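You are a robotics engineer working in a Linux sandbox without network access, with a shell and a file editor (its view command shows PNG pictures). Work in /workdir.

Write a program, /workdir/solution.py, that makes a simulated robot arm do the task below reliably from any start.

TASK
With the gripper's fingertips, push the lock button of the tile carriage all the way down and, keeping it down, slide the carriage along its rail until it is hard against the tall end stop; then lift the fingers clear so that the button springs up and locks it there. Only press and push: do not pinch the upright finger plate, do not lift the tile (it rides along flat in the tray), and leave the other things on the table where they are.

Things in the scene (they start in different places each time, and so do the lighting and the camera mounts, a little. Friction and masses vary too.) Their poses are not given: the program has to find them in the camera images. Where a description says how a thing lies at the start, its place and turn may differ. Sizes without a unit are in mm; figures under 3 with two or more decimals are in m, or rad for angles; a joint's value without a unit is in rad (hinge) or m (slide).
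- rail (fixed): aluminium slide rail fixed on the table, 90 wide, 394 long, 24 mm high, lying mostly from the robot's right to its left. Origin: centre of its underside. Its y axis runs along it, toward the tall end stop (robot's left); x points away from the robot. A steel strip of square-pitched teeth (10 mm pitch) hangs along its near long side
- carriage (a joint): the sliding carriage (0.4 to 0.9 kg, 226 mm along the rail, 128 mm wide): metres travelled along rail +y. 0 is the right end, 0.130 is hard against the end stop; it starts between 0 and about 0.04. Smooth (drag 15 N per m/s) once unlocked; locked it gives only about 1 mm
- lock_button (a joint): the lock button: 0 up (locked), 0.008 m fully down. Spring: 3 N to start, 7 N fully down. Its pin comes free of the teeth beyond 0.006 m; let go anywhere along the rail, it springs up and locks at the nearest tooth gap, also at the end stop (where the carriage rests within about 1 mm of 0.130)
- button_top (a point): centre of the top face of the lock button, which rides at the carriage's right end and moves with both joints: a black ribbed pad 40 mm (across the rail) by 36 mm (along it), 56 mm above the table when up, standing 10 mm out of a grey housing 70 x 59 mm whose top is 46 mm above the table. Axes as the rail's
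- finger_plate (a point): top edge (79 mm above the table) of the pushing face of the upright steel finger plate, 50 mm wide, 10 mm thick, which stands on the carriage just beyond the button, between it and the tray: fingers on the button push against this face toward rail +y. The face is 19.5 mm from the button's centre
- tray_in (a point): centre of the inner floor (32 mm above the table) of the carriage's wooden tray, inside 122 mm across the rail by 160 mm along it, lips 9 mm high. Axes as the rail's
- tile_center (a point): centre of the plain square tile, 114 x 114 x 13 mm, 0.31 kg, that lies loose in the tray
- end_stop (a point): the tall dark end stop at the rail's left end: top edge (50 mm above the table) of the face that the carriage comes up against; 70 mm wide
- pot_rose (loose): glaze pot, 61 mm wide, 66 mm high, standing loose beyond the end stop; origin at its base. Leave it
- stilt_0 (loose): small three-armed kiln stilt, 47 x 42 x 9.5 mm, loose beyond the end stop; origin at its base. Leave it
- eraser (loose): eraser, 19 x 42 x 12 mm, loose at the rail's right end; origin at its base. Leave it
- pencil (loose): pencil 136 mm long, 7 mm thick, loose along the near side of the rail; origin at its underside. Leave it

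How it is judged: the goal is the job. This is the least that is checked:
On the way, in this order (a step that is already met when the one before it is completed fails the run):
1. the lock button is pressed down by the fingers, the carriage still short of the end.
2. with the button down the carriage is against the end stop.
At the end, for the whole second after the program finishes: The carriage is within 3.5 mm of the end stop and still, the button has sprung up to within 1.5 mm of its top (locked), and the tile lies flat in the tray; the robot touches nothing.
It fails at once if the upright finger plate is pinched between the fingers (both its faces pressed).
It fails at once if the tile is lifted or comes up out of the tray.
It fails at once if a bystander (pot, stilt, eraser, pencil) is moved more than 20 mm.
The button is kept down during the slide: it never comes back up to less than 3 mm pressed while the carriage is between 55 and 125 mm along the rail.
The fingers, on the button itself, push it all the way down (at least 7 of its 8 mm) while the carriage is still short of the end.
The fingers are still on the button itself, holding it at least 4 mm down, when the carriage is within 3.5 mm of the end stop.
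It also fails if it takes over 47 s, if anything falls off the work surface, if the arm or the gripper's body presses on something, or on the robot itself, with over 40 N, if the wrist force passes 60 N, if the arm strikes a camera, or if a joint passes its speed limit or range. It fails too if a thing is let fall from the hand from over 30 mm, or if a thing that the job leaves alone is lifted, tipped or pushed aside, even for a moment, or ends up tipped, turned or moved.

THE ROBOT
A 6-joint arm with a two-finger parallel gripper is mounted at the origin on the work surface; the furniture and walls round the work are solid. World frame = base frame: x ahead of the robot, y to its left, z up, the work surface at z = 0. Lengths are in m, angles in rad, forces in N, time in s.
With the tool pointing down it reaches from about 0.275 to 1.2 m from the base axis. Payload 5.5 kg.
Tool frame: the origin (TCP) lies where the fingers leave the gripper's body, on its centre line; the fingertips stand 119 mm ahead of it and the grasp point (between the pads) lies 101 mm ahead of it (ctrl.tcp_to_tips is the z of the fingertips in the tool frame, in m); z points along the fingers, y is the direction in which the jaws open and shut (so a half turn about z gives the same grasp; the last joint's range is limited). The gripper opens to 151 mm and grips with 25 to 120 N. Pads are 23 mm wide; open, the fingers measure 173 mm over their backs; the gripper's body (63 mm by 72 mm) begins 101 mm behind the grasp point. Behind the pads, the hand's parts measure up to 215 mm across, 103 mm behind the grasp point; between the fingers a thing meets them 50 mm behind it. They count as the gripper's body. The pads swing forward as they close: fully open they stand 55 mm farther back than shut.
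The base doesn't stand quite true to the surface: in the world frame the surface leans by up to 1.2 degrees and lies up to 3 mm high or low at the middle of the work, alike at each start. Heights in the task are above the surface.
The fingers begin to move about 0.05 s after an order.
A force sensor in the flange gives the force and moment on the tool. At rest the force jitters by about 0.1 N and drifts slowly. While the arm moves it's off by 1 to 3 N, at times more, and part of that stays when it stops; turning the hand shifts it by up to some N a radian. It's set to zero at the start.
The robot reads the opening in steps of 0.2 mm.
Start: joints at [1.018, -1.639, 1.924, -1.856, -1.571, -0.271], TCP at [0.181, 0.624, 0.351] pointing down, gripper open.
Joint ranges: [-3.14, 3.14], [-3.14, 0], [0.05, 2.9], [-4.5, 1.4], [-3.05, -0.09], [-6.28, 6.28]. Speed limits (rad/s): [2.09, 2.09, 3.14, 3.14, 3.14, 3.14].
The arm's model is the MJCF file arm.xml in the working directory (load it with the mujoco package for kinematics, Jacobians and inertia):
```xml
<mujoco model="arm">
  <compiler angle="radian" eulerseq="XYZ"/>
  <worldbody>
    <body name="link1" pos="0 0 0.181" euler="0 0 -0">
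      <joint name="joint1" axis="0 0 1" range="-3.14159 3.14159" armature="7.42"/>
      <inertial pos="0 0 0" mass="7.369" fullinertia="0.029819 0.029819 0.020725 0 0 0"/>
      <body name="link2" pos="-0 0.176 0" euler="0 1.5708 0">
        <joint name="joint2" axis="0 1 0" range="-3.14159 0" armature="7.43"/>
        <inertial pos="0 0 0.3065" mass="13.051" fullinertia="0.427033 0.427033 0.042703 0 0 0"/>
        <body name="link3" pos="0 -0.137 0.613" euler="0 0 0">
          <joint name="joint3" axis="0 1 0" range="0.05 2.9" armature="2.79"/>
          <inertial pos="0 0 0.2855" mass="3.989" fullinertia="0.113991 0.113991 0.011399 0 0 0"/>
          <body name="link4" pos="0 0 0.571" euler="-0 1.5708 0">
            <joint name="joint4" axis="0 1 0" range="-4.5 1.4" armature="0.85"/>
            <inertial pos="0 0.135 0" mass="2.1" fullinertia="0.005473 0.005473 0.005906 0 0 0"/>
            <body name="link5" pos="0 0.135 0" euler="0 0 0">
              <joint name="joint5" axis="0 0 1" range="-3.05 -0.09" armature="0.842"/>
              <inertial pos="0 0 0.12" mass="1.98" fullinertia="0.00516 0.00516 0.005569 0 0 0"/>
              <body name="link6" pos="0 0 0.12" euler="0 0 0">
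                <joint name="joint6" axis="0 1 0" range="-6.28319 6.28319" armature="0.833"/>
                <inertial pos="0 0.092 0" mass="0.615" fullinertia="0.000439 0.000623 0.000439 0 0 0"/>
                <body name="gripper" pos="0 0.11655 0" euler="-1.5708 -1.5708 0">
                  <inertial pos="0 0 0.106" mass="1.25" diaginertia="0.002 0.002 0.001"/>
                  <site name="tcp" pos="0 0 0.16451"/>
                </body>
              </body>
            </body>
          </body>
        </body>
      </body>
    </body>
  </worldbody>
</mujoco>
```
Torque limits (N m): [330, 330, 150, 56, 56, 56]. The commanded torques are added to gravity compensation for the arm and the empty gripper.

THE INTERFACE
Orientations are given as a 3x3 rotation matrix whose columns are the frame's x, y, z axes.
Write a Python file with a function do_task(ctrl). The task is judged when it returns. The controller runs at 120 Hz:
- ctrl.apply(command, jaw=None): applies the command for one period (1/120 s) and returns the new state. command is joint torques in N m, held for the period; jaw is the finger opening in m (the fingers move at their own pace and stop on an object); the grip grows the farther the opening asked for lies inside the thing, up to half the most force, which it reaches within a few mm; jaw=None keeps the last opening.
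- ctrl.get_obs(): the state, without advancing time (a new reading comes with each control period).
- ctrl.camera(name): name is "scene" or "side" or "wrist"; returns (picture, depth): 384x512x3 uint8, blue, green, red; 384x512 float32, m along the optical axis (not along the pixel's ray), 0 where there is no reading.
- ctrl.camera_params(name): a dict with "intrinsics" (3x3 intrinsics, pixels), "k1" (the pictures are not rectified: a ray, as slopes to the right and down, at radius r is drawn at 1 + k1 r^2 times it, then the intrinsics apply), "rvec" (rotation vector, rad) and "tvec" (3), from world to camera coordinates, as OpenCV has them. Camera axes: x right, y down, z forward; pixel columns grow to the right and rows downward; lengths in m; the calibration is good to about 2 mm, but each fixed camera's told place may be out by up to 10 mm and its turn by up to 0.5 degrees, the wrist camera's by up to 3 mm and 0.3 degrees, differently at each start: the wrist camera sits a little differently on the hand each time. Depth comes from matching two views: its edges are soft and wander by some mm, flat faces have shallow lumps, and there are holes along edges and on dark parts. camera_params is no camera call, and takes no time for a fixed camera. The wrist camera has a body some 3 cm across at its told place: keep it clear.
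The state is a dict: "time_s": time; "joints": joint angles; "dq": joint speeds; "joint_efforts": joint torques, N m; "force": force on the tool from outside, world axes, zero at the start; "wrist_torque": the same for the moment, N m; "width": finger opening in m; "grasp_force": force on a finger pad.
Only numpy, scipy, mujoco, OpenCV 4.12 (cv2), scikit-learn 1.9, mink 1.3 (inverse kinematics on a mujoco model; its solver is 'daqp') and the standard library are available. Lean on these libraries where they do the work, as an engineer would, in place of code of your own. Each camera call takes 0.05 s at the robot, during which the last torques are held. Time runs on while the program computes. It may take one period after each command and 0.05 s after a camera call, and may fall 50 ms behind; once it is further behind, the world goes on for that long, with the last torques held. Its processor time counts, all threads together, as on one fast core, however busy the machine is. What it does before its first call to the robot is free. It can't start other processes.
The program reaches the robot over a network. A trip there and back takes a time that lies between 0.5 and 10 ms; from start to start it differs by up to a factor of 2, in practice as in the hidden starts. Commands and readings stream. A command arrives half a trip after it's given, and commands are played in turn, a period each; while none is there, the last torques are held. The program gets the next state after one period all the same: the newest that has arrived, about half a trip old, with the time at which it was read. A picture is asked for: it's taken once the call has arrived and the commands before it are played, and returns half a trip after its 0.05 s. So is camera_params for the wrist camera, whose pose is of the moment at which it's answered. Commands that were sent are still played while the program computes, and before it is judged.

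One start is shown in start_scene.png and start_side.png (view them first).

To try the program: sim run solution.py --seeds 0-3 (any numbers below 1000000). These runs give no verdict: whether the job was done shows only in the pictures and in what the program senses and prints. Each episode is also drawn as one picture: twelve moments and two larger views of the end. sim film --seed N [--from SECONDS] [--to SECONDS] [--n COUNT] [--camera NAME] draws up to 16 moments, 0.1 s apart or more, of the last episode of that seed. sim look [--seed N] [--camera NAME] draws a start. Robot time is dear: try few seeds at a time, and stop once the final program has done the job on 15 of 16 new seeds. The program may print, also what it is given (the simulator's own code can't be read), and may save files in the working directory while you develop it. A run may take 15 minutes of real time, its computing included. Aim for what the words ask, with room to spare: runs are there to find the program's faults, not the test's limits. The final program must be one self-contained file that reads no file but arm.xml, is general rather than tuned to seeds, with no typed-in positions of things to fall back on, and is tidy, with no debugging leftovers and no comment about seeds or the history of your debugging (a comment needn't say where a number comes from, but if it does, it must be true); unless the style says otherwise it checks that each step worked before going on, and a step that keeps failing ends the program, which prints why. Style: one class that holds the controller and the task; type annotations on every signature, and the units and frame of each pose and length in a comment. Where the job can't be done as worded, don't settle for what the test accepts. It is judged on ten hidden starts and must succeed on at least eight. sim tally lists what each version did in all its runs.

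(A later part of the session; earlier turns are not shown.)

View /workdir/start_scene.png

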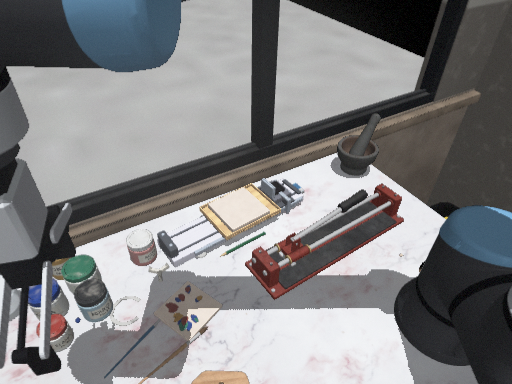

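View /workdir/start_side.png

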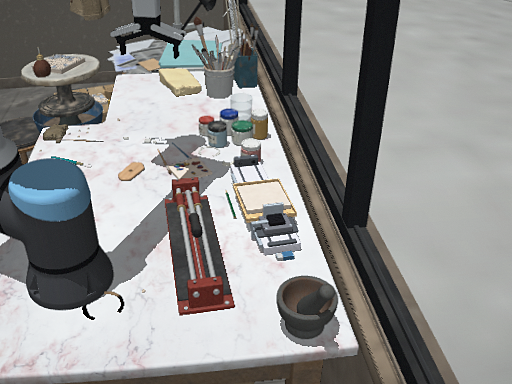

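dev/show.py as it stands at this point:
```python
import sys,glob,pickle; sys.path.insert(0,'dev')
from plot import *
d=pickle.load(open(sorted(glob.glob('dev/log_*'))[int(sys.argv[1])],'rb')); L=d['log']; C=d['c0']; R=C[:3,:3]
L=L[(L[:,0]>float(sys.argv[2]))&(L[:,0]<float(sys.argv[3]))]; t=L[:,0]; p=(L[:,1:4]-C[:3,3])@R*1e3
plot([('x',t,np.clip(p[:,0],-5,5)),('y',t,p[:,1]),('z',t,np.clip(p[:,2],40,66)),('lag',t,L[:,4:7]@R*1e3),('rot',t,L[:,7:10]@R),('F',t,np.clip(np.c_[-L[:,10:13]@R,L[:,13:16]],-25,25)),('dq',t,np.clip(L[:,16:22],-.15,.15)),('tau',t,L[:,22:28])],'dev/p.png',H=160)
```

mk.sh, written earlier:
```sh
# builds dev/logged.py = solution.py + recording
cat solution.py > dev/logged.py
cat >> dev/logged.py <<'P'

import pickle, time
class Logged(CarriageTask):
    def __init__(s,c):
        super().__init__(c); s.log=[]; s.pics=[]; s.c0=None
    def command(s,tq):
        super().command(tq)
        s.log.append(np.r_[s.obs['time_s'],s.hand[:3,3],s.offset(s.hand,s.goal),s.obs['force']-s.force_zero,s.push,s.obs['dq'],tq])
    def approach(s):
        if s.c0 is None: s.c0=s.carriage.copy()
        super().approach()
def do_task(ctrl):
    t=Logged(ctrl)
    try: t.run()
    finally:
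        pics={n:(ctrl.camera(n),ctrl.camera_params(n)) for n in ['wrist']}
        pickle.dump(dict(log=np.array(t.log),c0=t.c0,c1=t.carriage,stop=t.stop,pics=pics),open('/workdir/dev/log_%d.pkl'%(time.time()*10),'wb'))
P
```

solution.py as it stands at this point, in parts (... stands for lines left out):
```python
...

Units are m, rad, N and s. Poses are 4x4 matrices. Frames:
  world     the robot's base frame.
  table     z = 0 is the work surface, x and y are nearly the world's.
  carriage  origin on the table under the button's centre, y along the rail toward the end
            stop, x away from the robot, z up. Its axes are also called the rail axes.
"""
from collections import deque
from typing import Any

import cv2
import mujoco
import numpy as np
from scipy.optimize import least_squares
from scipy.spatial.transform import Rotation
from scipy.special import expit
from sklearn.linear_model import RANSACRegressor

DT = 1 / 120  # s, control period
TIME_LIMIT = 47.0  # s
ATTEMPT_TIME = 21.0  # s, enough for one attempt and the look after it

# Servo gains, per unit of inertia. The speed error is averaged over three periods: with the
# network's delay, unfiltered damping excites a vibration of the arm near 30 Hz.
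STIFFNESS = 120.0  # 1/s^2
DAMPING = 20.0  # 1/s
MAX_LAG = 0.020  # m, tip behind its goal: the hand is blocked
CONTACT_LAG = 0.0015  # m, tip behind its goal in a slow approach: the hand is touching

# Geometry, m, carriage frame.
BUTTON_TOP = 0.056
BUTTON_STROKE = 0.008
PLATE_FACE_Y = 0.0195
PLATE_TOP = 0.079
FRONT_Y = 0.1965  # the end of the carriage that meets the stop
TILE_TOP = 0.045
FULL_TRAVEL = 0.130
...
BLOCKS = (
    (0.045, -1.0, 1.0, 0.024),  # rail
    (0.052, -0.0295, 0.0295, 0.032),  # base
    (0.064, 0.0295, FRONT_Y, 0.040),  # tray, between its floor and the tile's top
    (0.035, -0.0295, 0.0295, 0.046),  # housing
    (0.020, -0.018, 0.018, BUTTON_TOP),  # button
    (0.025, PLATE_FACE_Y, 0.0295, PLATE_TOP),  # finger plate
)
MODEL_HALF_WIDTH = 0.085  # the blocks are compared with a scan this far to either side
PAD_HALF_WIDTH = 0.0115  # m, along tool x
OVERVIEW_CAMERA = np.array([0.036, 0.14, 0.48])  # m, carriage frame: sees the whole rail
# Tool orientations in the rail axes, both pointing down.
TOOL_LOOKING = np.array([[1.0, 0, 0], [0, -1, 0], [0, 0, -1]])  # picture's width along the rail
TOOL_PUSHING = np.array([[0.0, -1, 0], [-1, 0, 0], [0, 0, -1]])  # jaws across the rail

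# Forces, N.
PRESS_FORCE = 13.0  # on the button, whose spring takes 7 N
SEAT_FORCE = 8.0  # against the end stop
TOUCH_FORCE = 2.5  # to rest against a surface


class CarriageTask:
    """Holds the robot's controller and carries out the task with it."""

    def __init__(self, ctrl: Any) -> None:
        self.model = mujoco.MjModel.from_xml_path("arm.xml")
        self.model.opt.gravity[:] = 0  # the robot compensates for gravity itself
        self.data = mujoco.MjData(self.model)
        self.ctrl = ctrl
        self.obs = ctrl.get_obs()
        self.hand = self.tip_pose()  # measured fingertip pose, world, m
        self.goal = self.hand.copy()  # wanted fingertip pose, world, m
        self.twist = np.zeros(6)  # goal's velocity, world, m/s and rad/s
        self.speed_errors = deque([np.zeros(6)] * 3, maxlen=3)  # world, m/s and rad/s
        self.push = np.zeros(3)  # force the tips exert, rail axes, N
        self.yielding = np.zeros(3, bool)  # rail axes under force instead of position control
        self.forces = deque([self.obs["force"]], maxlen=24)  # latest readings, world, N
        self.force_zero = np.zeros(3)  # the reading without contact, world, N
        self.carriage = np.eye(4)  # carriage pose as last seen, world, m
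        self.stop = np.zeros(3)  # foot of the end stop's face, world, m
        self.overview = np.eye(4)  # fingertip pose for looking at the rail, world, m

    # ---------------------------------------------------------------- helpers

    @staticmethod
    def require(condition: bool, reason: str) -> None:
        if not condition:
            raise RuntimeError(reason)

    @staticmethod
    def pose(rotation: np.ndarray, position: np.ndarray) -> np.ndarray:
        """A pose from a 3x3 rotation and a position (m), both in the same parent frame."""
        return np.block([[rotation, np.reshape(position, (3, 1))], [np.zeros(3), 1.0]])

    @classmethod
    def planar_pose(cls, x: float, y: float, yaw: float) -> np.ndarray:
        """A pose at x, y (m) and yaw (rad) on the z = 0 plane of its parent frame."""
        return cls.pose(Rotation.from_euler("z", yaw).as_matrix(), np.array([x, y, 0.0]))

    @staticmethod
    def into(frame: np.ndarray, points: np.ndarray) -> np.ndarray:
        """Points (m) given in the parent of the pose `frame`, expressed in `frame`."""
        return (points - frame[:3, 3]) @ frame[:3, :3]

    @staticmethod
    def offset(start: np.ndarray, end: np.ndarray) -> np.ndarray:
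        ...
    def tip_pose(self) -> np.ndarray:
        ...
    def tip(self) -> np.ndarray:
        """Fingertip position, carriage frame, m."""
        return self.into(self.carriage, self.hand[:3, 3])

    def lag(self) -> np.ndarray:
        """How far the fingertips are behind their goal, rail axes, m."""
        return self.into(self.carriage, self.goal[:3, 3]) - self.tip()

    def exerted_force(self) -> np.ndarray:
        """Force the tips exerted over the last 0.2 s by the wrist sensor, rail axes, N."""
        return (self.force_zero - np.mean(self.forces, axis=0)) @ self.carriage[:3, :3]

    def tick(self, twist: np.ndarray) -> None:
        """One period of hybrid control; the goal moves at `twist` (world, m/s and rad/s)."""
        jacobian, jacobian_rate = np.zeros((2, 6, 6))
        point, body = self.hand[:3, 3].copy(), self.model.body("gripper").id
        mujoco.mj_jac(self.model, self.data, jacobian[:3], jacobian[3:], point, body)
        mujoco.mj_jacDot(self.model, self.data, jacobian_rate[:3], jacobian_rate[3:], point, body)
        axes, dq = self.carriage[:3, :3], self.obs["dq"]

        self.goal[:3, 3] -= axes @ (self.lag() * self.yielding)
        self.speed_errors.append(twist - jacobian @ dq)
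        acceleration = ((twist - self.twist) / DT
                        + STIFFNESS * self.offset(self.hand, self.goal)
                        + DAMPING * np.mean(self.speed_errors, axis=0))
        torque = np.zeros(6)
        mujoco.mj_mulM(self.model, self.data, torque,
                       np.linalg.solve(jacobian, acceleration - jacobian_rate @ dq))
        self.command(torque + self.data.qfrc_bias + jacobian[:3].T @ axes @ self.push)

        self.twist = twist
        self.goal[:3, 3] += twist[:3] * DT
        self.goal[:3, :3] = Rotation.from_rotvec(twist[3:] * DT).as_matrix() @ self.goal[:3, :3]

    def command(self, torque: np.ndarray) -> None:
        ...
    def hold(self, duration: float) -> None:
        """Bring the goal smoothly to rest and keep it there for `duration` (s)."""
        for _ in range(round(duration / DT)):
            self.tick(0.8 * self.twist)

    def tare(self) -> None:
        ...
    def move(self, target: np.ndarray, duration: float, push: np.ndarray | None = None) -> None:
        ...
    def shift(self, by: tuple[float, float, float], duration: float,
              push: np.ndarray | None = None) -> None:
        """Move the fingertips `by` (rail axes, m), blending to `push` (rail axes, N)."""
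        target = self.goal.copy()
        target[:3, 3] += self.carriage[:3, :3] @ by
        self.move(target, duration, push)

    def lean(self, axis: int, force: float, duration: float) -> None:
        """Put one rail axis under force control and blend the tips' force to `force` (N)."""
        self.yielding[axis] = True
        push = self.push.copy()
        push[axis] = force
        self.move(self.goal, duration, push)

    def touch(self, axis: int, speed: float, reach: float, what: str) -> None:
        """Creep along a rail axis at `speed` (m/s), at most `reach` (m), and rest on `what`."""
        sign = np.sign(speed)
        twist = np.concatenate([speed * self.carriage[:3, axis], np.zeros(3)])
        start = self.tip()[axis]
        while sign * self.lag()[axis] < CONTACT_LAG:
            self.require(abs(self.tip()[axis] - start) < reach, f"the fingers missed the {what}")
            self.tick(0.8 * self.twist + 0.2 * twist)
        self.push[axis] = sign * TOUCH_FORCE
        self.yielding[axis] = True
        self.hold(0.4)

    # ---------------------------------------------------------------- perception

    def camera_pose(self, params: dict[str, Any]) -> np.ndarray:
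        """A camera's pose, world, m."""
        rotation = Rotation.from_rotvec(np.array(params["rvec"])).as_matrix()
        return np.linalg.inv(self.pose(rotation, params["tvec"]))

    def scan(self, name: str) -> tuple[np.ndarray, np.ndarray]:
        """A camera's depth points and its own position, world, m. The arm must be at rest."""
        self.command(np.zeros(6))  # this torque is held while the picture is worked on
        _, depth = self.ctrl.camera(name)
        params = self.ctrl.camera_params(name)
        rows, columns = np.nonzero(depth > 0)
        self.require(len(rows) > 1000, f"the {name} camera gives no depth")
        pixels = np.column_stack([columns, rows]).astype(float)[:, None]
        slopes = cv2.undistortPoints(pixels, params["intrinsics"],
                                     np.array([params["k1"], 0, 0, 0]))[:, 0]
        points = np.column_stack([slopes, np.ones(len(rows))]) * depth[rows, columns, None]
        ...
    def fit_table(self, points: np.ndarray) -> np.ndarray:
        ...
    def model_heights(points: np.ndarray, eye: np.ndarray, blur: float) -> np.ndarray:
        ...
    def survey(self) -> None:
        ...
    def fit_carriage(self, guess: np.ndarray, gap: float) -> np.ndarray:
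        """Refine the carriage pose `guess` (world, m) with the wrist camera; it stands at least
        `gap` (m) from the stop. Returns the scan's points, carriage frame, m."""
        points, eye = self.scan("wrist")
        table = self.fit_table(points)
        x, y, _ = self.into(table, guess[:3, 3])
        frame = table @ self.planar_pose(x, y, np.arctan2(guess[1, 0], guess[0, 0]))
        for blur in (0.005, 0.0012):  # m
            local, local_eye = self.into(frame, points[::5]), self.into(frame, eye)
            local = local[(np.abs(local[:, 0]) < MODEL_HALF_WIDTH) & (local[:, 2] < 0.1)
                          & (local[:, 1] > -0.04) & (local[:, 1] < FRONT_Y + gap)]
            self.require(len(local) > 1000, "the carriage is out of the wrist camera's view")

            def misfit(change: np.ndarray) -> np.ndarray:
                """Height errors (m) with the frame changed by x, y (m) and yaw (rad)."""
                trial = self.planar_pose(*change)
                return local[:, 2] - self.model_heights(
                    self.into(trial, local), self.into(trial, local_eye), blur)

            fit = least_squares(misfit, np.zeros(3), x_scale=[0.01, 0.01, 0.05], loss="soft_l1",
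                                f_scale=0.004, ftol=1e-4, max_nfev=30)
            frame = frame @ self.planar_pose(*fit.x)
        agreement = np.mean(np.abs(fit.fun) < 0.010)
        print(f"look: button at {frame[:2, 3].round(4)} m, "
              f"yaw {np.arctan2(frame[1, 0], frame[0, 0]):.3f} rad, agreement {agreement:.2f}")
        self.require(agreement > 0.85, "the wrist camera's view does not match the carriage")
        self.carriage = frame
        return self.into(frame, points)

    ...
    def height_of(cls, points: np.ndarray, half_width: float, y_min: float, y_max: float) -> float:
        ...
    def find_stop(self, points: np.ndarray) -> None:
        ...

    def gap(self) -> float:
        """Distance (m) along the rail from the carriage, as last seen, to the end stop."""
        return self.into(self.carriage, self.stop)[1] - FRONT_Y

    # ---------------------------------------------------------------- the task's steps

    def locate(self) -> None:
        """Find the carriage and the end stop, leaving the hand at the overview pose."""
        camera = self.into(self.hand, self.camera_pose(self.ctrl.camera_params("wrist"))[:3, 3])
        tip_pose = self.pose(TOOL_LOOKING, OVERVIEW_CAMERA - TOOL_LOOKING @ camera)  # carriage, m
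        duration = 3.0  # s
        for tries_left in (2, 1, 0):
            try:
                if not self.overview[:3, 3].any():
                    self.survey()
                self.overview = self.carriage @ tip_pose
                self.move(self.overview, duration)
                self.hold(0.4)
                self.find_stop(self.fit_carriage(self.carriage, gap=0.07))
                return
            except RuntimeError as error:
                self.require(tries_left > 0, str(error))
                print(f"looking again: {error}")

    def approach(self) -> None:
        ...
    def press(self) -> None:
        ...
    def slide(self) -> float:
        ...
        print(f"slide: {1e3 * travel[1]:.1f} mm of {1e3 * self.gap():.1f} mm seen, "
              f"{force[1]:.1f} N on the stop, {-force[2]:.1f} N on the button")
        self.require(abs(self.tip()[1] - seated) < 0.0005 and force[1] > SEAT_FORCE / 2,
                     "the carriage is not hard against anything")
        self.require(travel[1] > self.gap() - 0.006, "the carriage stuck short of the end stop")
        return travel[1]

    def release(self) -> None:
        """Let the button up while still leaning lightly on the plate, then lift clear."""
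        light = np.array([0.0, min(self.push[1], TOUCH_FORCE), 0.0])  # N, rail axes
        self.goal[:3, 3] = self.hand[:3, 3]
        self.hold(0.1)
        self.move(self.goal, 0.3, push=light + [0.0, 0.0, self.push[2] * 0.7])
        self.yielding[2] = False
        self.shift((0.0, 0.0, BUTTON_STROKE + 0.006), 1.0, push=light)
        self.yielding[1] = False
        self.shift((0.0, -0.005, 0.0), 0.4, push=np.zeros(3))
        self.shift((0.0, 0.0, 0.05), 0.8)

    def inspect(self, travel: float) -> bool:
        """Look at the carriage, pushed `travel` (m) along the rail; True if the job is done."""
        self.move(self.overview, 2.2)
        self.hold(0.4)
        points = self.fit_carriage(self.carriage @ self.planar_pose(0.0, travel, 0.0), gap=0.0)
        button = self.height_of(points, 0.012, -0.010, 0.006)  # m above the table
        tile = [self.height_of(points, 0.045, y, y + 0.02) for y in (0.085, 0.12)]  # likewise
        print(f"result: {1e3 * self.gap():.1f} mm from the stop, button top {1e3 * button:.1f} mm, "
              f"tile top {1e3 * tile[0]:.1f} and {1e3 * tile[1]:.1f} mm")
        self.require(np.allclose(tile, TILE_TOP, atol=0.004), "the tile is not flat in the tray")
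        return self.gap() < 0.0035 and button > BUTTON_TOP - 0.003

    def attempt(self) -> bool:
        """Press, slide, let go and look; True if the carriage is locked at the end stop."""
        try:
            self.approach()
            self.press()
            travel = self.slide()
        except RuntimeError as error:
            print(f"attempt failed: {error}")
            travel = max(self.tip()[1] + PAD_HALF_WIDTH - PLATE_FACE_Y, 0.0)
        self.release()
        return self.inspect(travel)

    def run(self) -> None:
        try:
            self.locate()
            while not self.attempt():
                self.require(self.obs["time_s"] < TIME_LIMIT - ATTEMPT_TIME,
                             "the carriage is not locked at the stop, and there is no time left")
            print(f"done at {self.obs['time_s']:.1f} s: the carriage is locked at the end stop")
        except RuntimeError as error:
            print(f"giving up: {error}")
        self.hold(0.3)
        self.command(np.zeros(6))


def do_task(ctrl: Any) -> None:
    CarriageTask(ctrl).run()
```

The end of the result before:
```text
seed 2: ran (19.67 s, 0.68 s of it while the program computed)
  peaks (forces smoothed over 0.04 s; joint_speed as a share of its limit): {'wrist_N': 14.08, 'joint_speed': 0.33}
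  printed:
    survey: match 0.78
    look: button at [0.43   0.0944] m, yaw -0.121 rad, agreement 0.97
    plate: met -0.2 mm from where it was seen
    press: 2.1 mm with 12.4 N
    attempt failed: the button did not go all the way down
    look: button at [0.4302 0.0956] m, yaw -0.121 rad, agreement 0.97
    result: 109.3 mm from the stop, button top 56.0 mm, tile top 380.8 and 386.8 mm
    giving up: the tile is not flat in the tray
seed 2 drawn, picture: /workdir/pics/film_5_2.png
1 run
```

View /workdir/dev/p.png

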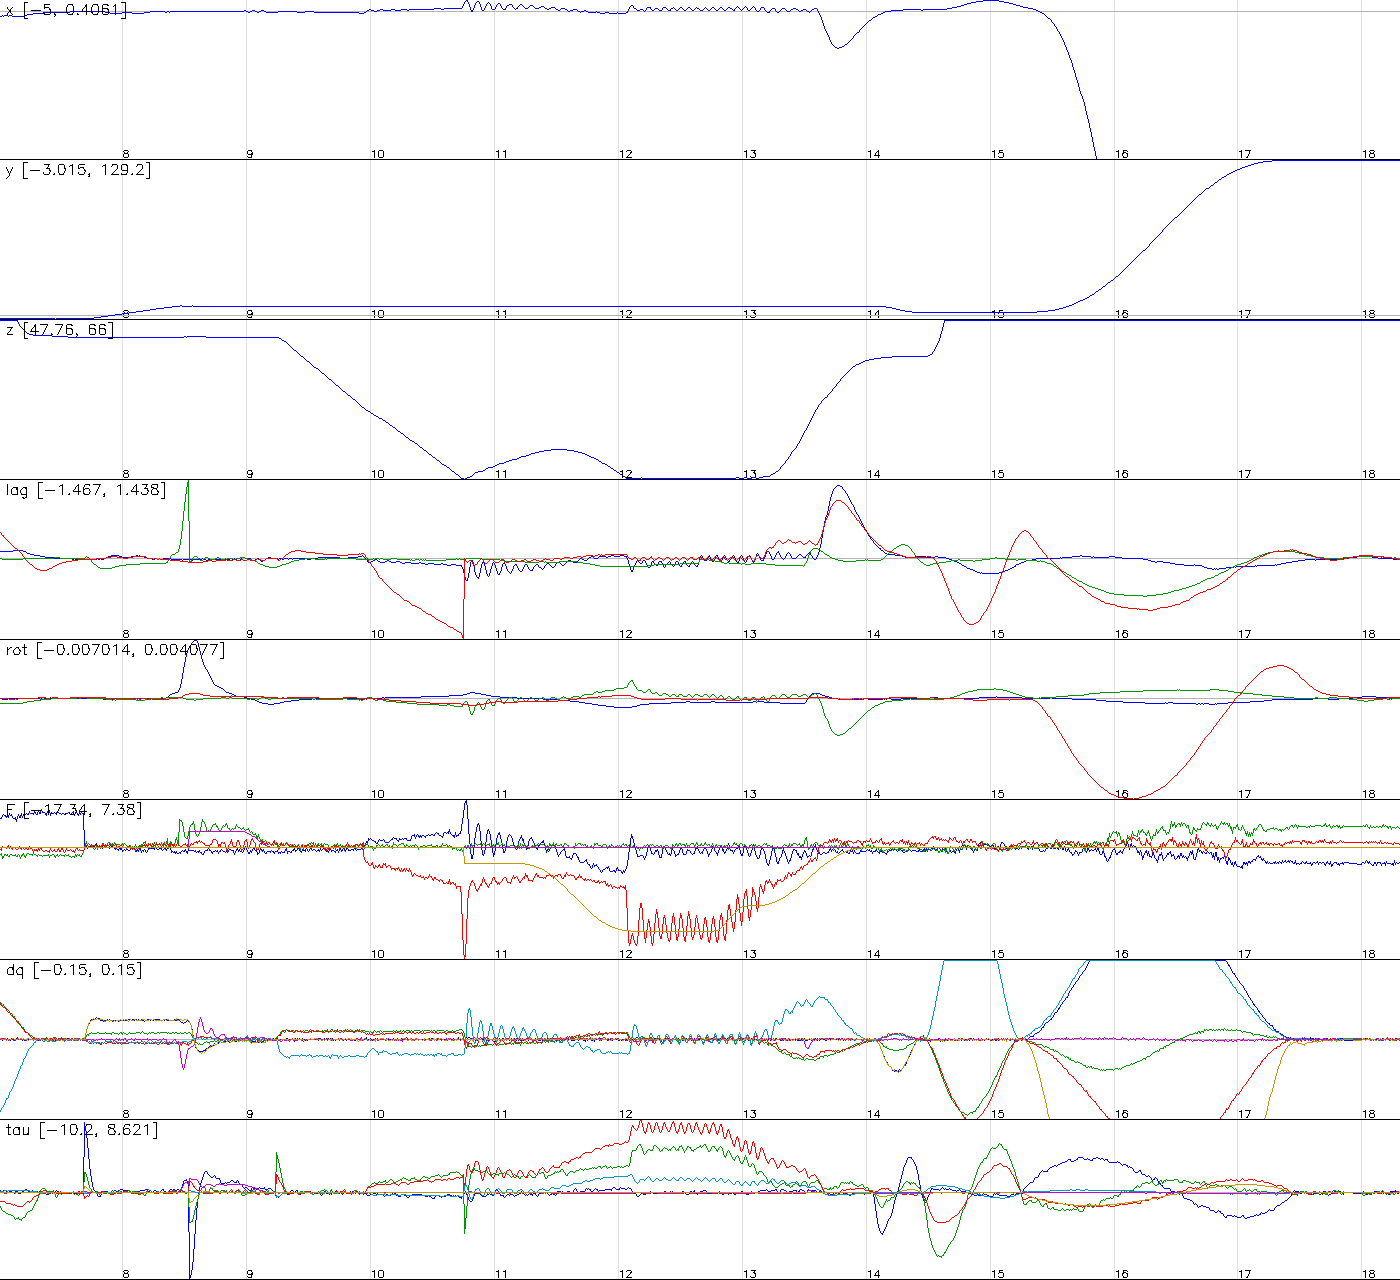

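```bash
cd /workdir; python - <<'E'
s=open('solution.py').read()
def rep(a,b):
    global s
    assert s.count(a)==1,(s.count(a),a); s=s.replace(a,b)
def between(a,b,new):
    global s
    i=s.index(a); j=s.index(b,i); s=s[:i]+new+s[j:]
rep("from collections import deque\n","from collections import deque\nfrom collections.abc import Callable\n")
between("# Servo gains","# Geometry",'''# Servo gains, per unit of inertia. The speed error is averaged over a few periods: with the
# network's delay, unfiltered damping would excite the arm's vibrations at 15 to 30 Hz.
STIFFNESS = 70.0  # 1/s^2
DAMPING = 15.0  # 1/s
SPEED_SAMPLES = 5
JOINT_DRAG = np.array([5.0, 4.7, 1.7, 0.55, 0.55, 0.55])  # N m s/rad
MAX_LAG = 0.025  # m, tips behind their goal: the hand is blocked

''')
rep("TOUCH_FORCE = 2.5  # to rest against a surface\n","REST_FORCE = 2.5  # to rest against a surface\nCONTACT_FORCE = 1.8  # sensed in a slow approach: the fingers are touching\n")
s=s.replace("TOUCH_FORCE","REST_FORCE")
rep("deque([np.zeros(6)] * 3, maxlen=3)  # world, m/s and rad/s","deque([np.zeros(6)], maxlen=SPEED_SAMPLES)  # world, m/s and rad/s")
between("    def exerted_force","    def tick",'''    def exerted_force(self, samples: int = 24) -> np.ndarray:
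        """Force the tips exert by the wrist sensor's latest `samples`, rail axes, N."""
        reading = np.mean(list(self.forces)[-samples:], axis=0)
        return (self.force_zero - reading) @ self.carriage[:3, :3]

''')
rep("        self.command(torque + self.data.qfrc_bias + jacobian[:3].T @ axes @ self.push)\n",
"""        torque += self.data.qfrc_bias + JOINT_DRAG * np.linalg.solve(jacobian, twist)
        self.command(torque + jacobian[:3].T @ axes @ self.push)
""")
rep("self.tick(0.8 * self.twist)\n","self.tick(0.85 * self.twist)\n")
between("    def lean(","    # ---------------------------------------------------------------- perception",'''    def lean(self, axis: int, force: float, duration: float) -> None:
        """Put one rail axis under force control, blend the tips' force along it to `force` (N)
        and wait until they stand still."""
        self.yielding[axis] = True
        push = self.push.copy()
        push[axis] = force
        self.move(self.goal, duration, push)
        for _ in range(10):
            before = self.tip()[axis]  # m, carriage frame
            self.hold(0.2)
            if abs(self.tip()[axis] - before) < 0.0002:
                return
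        raise RuntimeError("the fingers do not come to rest against anything")

    def touch(self, axis: int, speed: float, reach: float, what: str) -> float:
        """Creep along a rail axis at `speed` (m/s), at most `reach` (m), until `what` is felt.
        Returns the tips' coordinate on that axis at first contact, carriage frame, m."""
        sign = np.sign(speed)
        twist = np.concatenate([speed * self.carriage[:3, axis], np.zeros(3)])
        start = self.tip()[axis]  # m, carriage frame
        self.tare()
        while sign * self.exerted_force(samples=4)[axis] < CONTACT_FORCE:
            self.require(abs(self.tip()[axis] + self.lag()[axis] - start) < reach,
                         f"the fingers missed the {what}")
            self.tick(0.85 * self.twist + 0.15 * twist)
        contact = self.tip()[axis]
        self.push[axis] = sign * REST_FORCE
        self.yielding[axis] = True
        self.hold(0.2)
        return contact

''')
rep("        return self.into(frame, points)\n","        points = self.into(frame, points)\n        return points[points[:, 2] < 0.1]\n")
rep("Returns the scan's points, carriage frame, m.","Returns the scan's points below the hand, carriage frame, m.")
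between("    def locate(","    def release(",'''    def look_over_rail(self) -> None:
        """Take the wrist camera over the rail and find the carriage and the end stop."""
        camera = self.into(self.hand, self.camera_pose(self.ctrl.camera_params("wrist"))[:3, 3])
        self.overview = self.carriage @ self.pose(TOOL_LOOKING,
                                                  OVERVIEW_CAMERA - TOOL_LOOKING @ camera)
        distance = np.linalg.norm(self.offset(self.goal, self.overview)[:3])  # m
        self.move(self.overview, 1.0 + distance / 0.3)
        self.hold(0.5)
        self.find_stop(self.fit_carriage(self.carriage, gap=0.07))

    def approach(self) -> None:
        """Bring the fingertips just above the button, with their side at the finger plate."""
        above = self.pose(TOOL_PUSHING, np.array([0.0, -0.003, PLATE_TOP + 0.015]))  # carriage, m
        self.move(self.carriage @ above, 2.2)
        self.shift((0.0, 0.0, BUTTON_TOP + 0.007 - above[2, 3]), 0.9)
        self.touch(1, 0.012, 0.025, "finger plate")
        self.lean(1, REST_FORCE, 0.1)
        error = self.tip()[1] + PAD_HALF_WIDTH - PLATE_FACE_Y  # m, along the rail
        print(f"plate: met {1e3 * error:+.1f} mm from where it was seen")
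        self.require(abs(error) < 0.008, "the finger plate is not where it was seen")
        self.yielding[1] = False
        self.shift((0.0, -0.0005, 0.0), 0.3, push=np.zeros(3))

    def press(self) -> None:
        """Push the button all the way down, and leave it held there."""
        top = self.touch(2, -0.009, 0.018, "button")  # m, carriage frame
        self.lean(2, -PRESS_FORCE, 0.6)
        bottom, force = self.tip()[2], -self.exerted_force()[2]  # m, carriage frame; N
        print(f"press: from {1e3 * top:.1f} to {1e3 * bottom:.1f} mm high, with {force:.1f} N")
        self.require(top - bottom > BUTTON_STROKE - 0.001 and force > 8.0
                     and abs(bottom - (BUTTON_TOP - BUTTON_STROKE)) < 0.006,
                     "the button did not go all the way down")

    def slide(self) -> None:
        """Keeping the button down, push the carriage hard against the end stop."""
        start = self.tip()[1]  # m, carriage frame
        self.shift((0.0, max(self.gap() - 0.003, 0.0), 0.0), 3.5)
        self.lean(1, REST_FORCE, 0.3)
        self.lean(1, SEAT_FORCE, 0.5)
        travel, force = self.tip()[1] - start, self.exerted_force()  # m; N, rail axes
        print(f"slide: {1e3 * travel:.1f} mm of {1e3 * self.gap():.1f} mm seen, "
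              f"{force[1]:.1f} N on the stop, {-force[2]:.1f} N on the button")
        self.require(force[1] > SEAT_FORCE / 2, "the carriage is not hard against anything")
        self.require(travel > self.gap() - 0.006, "the carriage stuck short of the end stop")

''')
between("    def attempt(","def do_task",'''    def attempt(self) -> bool:
        """Press, slide, let go and look; True if the carriage is locked at the end stop."""
        try:
            self.approach()
            self.press()
            self.slide()
        except RuntimeError as error:
            print(f"step failed: {error}")
        travel = max(self.tip()[1] + PAD_HALF_WIDTH - PLATE_FACE_Y, 0.0)  # m, along the rail
        self.release()
        return self.inspect(travel)

    def run(self) -> None:
        """Do the whole task, and print how it ended."""
        try:
            self.retry(self.survey)
            self.retry(self.look_over_rail)
            while not self.attempt():
                self.require(self.obs["time_s"] < TIME_LIMIT - ATTEMPT_TIME,
                             "the carriage is not locked at the stop, and there is no time left")
            print(f"done at {self.obs['time_s']:.1f} s: the carriage is locked at the end stop")
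        except RuntimeError as error:
            print(f"giving up: {error}")
        self.hold(0.3)
        self.command(np.zeros(6))


''')
rep('''    @staticmethod
    def pose(''','''    @staticmethod
    def retry(step: Callable[[], None]) -> None:
        """Run a step up to three times, until it passes its own checks."""
        for _ in range(2):
            try:
                return step()
            except RuntimeError as error:
                print(f"trying again: {error}")
        step()

    @staticmethod
    def pose(''')
rep("        self.move(self.overview, 2.2)\n        self.hold(0.4)","        self.move(self.overview, 2.2)\n        self.hold(0.5)")
open('solution.py','w').write(s)
E
sh dev/mk.sh; sim run dev/logged.py --seeds 2; python dev/show.py -1 7 24
```

View /workdir/dev/p.png

```text
seed 2: ran (23.41 s, 0.75 s of it while the program computed)
  peaks (forces smoothed over 0.04 s; joint_speed as a share of its limit): {'wrist_N': 16.98, 'joint_speed': 0.41}
  printed:
    survey: match 0.77
    look: button at [0.4299 0.0943] m, yaw -0.122 rad, agreement 0.97
    plate: met -0.1 mm from where it was seen
    press: from 55.7 to 47.7 mm high, with 14.6 N
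    slide: 109.3 mm of 109.9 mm seen, 8.1 N on the stop, 13.8 N on the button
    look: button at [0.4435 0.2024] m, yaw -0.125 rad, agreement 0.98
    result: 0.9 mm from the stop, button top 56.3 mm, tile top 45.0 and 45.0 mm
    done at 21.6 s: the carriage is locked at the end stop
seed 2 drawn, picture: /workdir/pics/film_6_2.png
1 run
```

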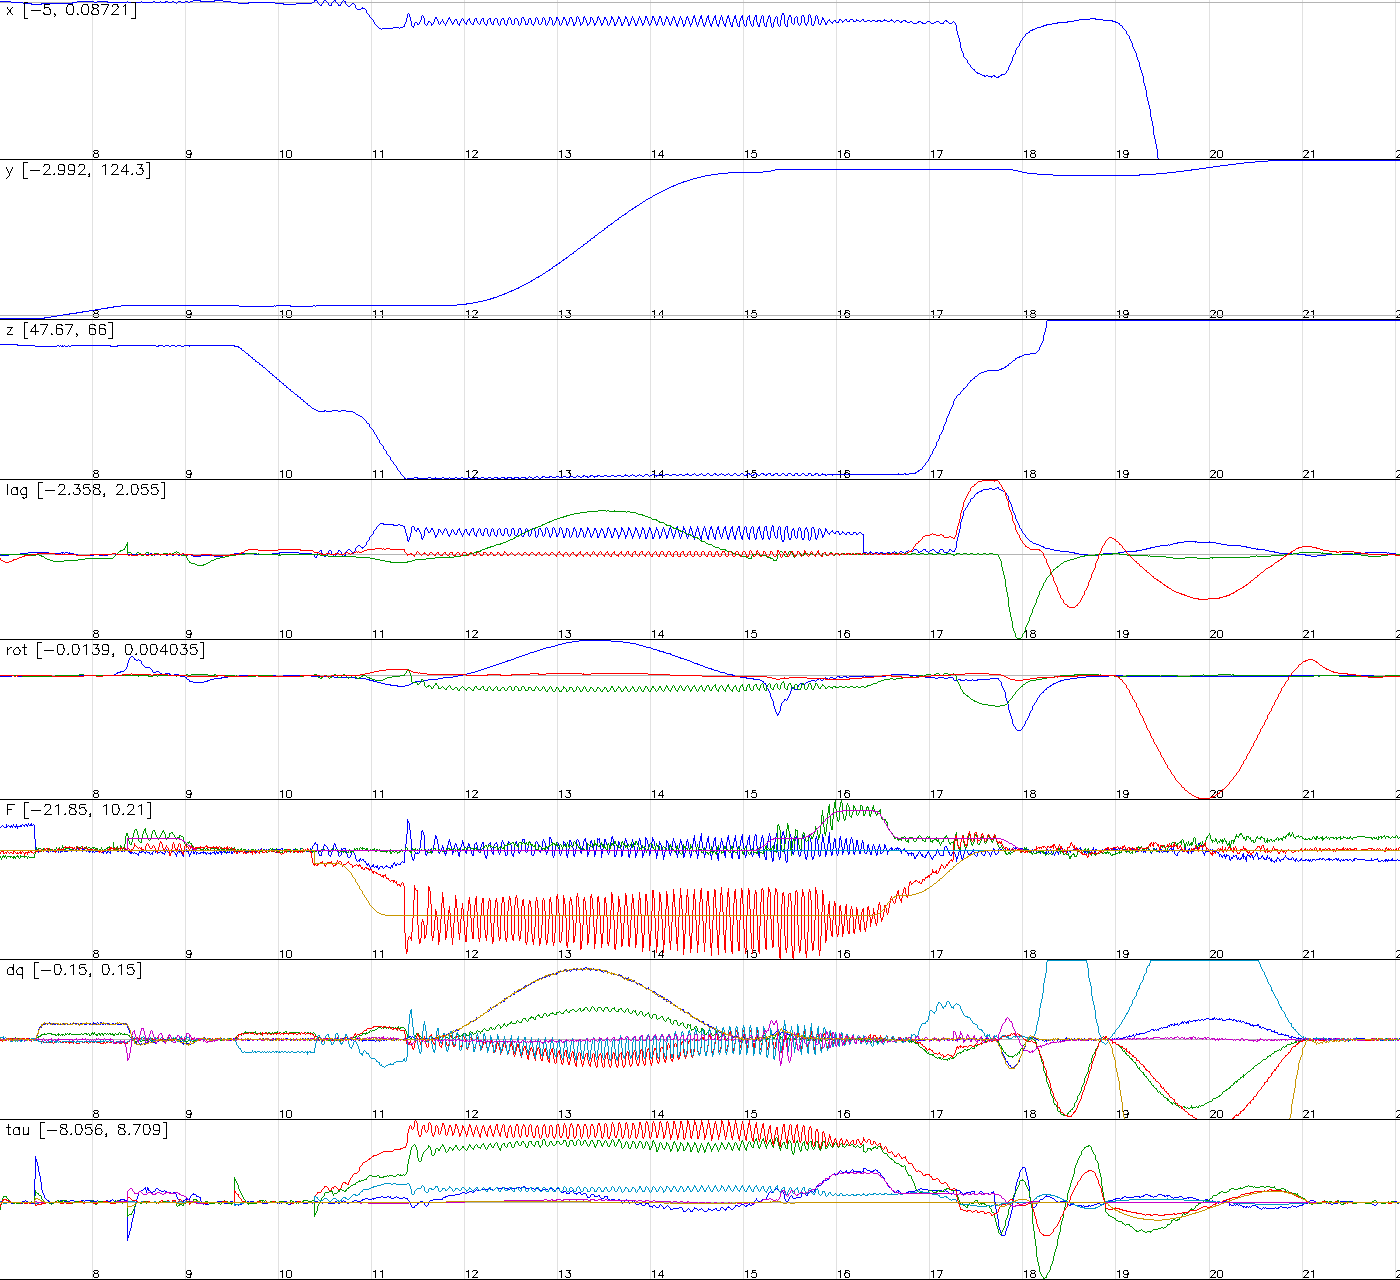

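```bash
cd /workdir; python - <<'E'
s=open('dev/logged.py').read()
s=s.replace("""        torque += self.data.qfrc_bias""","""        if self.var=='A':
            Jc=(axes.T@jacobian[:3])[[0,2]]; MiJ=np.zeros((2,6)); mujoco.mj_solveM(self.model,self.data,MiJ,np.ascontiguousarray(Jc))
            N=np.eye(6)-MiJ.T@np.linalg.solve(Jc@MiJ.T,Jc)
            mujoco.mj_mulM(self.model,self.data,torque,N@np.linalg.solve(jacobian,acceleration))
        if self.var=='B':
            self.hist.append(twist-jacobian@dq)
            mujoco.mj_mulM(self.model,self.data,torque,np.linalg.solve(jacobian,25*self.offset(self.hand,self.goal)+9*np.mean(self.hist[-9:],axis=0)))
        if isinstance(self.var,float):
            torque+=self.var*jacobian[:3].T@(np.mean(self.forces,axis=0)-self.obs['force'])
        torque += self.data.qfrc_bias""")
s=s.replace("s.c0=None\n","s.c0=None; s.var=None; s.hist=[]\n")
s=s.replace("    def approach(s):","""    def slide(s):
        for v in ['A','B',.1,.2]:
            s.var=None; s.push[2]-=6; s.hold(.035); s.push[2]+=6; s.hold(.4); print(v,s.obs['time_s']); s.var=v; s.hold(1.4)
        s.var=.15
        super().slide()
    def approach(s):""")
open('dev/variants.py','w').write(s)
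E
sim run dev/variants.py --seeds 2; python dev/show.py -1 10 26
python - <<'E'
import numpy as np,glob,pickle
def delay(tau,dq):
    a=np.diff(dq,axis=0); out=[]
    for j in (0,5):
        X=np.stack([tau[6-k:len(a)-k,j] for k in range(-1,6)],1); out.append(np.linalg.lstsq(X,a[6:,j],rcond=None)[0]*120)
    return np.round(out,2)
L=pickle.load(open(sorted(glob.glob('/workdir/dev/log_*'))[-1],'rb'))['log']; L=L[(L[:,0]>5)&(L[:,0]<10)]; print(delay(L[:,22:28],L[:,16:22]))
E
```

View /workdir/dev/p.png

```text
seed 2: ran (30.82 s, 0.82 s of it while the program computed)
  peaks (forces smoothed over 0.04 s; joint_speed as a share of its limit): {'wrist_N': 17.6, 'joint_speed': 0.41}
  printed:
    survey: match 0.77
    look: button at [0.4302 0.0941] m, yaw -0.120 rad, agreement 0.97
    plate: met +0.1 mm from where it was seen
    press: from 55.8 to 47.8 mm high, with 14.3 N
    A 12.0667
    B 13.9
    0.1 15.7333
    0.2 17.5667
    slide: 109.3 mm of 110.6 mm seen, 8.1 N on the stop, 13.9 N on the button
    look: button at [0.4435 0.2023] m, yaw -0.124 rad, agreement 0.98
    result: 1.6 mm from the stop, button top 56.2 mm, tile top 44.9 and 45.0 mm
    done at 29.0 s: the carriage is locked at the end stop
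seed 2 drawn, picture: /workdir/pics/film_7_2.png
1 run
[[ 0.09  0.    0.07 -0.04  0.02 -0.04  0.01]
 [ 1.72  0.28  0.77 -0.97  0.96 -0.73 -0.6 ]]
```

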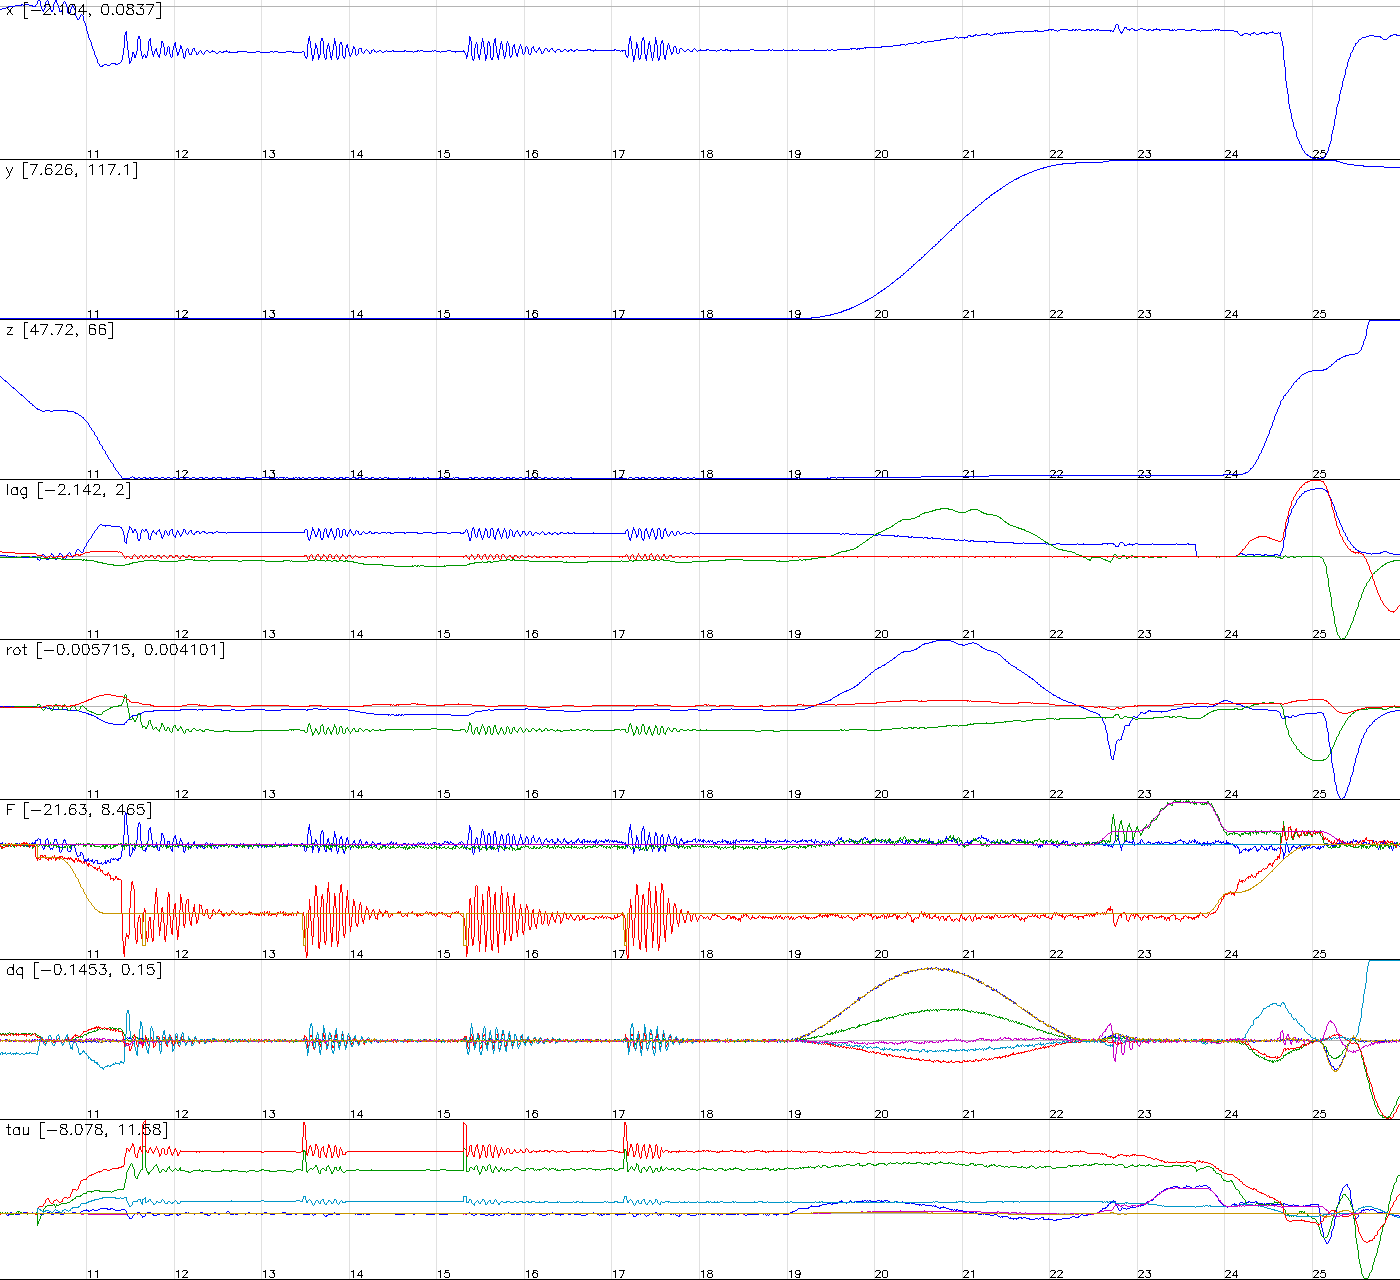

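```bash
cd /workdir; python - <<'E'
s=open('solution.py').read()
def rep(a,b):
    global s
    assert s.count(a)==1,(s.count(a),a); s=s.replace(a,b)
rep("JOINT_DRAG = np","# In contact, this share of the sensed force's ripple is added to the push. Arriving about a\n# quarter cycle late, it damps the arm's bouncing on a hard surface.\nRIPPLE_GAIN = 0.2\nJOINT_DRAG = np")
rep("        self.command(torque + jacobian[:3].T @ axes @ self.push)\n","""        ripple = self.exerted_force(samples=1) - self.exerted_force()
        push = self.push + RIPPLE_GAIN * ripple * self.yielding.any()
        self.command(torque + jacobian[:3].T @ axes @ push)
""")
open('solution.py','w').write(s)
E
sh dev/mk.sh; sim run dev/logged.py --seeds 0,1,3 || sim run dev/logged.py --seeds 0-1; python dev/show.py -2 7 24
```

View /workdir/dev/p.png

```text
seed 0: ran (23.22 s, 0.51 s of it while the program computed)
  peaks (forces smoothed over 0.04 s; joint_speed as a share of its limit): {'wrist_N': 16.88, 'joint_speed': 0.41}
  printed:
    survey: match 0.78
    look: button at [0.4417 0.0104] m, yaw -0.140 rad, agreement 0.96
    plate: met -1.9 mm from where it was seen
    press: from 56.4 to 48.4 mm high, with 13.9 N
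    slide: 99.0 mm of 100.6 mm seen, 7.9 N on the stop, 12.2 N on the button
    look: button at [0.4551 0.1082] m, yaw -0.151 rad, agreement 0.98
    result: 1.9 mm from the stop, button top 56.3 mm, tile top 45.0 and 45.0 mm
    done at 21.4 s: the carriage is locked at the end stop
seed 1: ran (22.82 s, 0.56 s of it while the program computed)
  peaks (forces smoothed over 0.04 s; joint_speed as a share of its limit): {'wrist_N': 18.53, 'joint_speed': 0.43}
  printed:
    survey: match 0.77
    look: button at [0.4768 0.1355] m, yaw 0.140 rad, agreement 0.96
    plate: met -3.0 mm from where it was seen
    press: from 56.6 to 48.6 mm high, with 13.7 N
    slide: 119.3 mm of 121.3 mm seen, 7.8 N on the stop, 12.3 N on the button
    look: button at [0.4604 0.2539] m, yaw 0.135 rad, agreement 0.98
    result: 1.9 mm from the stop, button top 56.1 mm, tile top 45.0 and 45.0 mm
    done at 21.0 s: the carriage is locked at the end stop
seed 3: ran (23.94 s, 0.62 s of it while the program computed)
  peaks (forces smoothed over 0.04 s; joint_speed as a share of its limit): {'wrist_N': 16.63, 'joint_speed': 0.43}
  printed:
    survey: match 0.77
    look: button at [ 0.4975 -0.0307] m, yaw 0.027 rad, agreement 0.96
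    plate: met -2.0 mm from where it was seen
    press: from 52.7 to 44.8 mm high, with 13.0 N
    slide: 129.0 mm of 129.8 mm seen, 8.2 N on the stop, 13.0 N on the button
    look: button at [0.4944 0.0977] m, yaw 0.026 rad, agreement 0.97
    result: 1.3 mm from the stop, button top 55.6 mm, tile top 44.6 and 44.5 mm
    done at 22.1 s: the carriage is locked at the end stop
seed 0 drawn, picture: /workdir/pics/film_10_0.png
seed 1 drawn, picture: /workdir/pics/film_10_1.png
seed 3 drawn, picture: /workdir/pics/film_10_3.png
3 run
```

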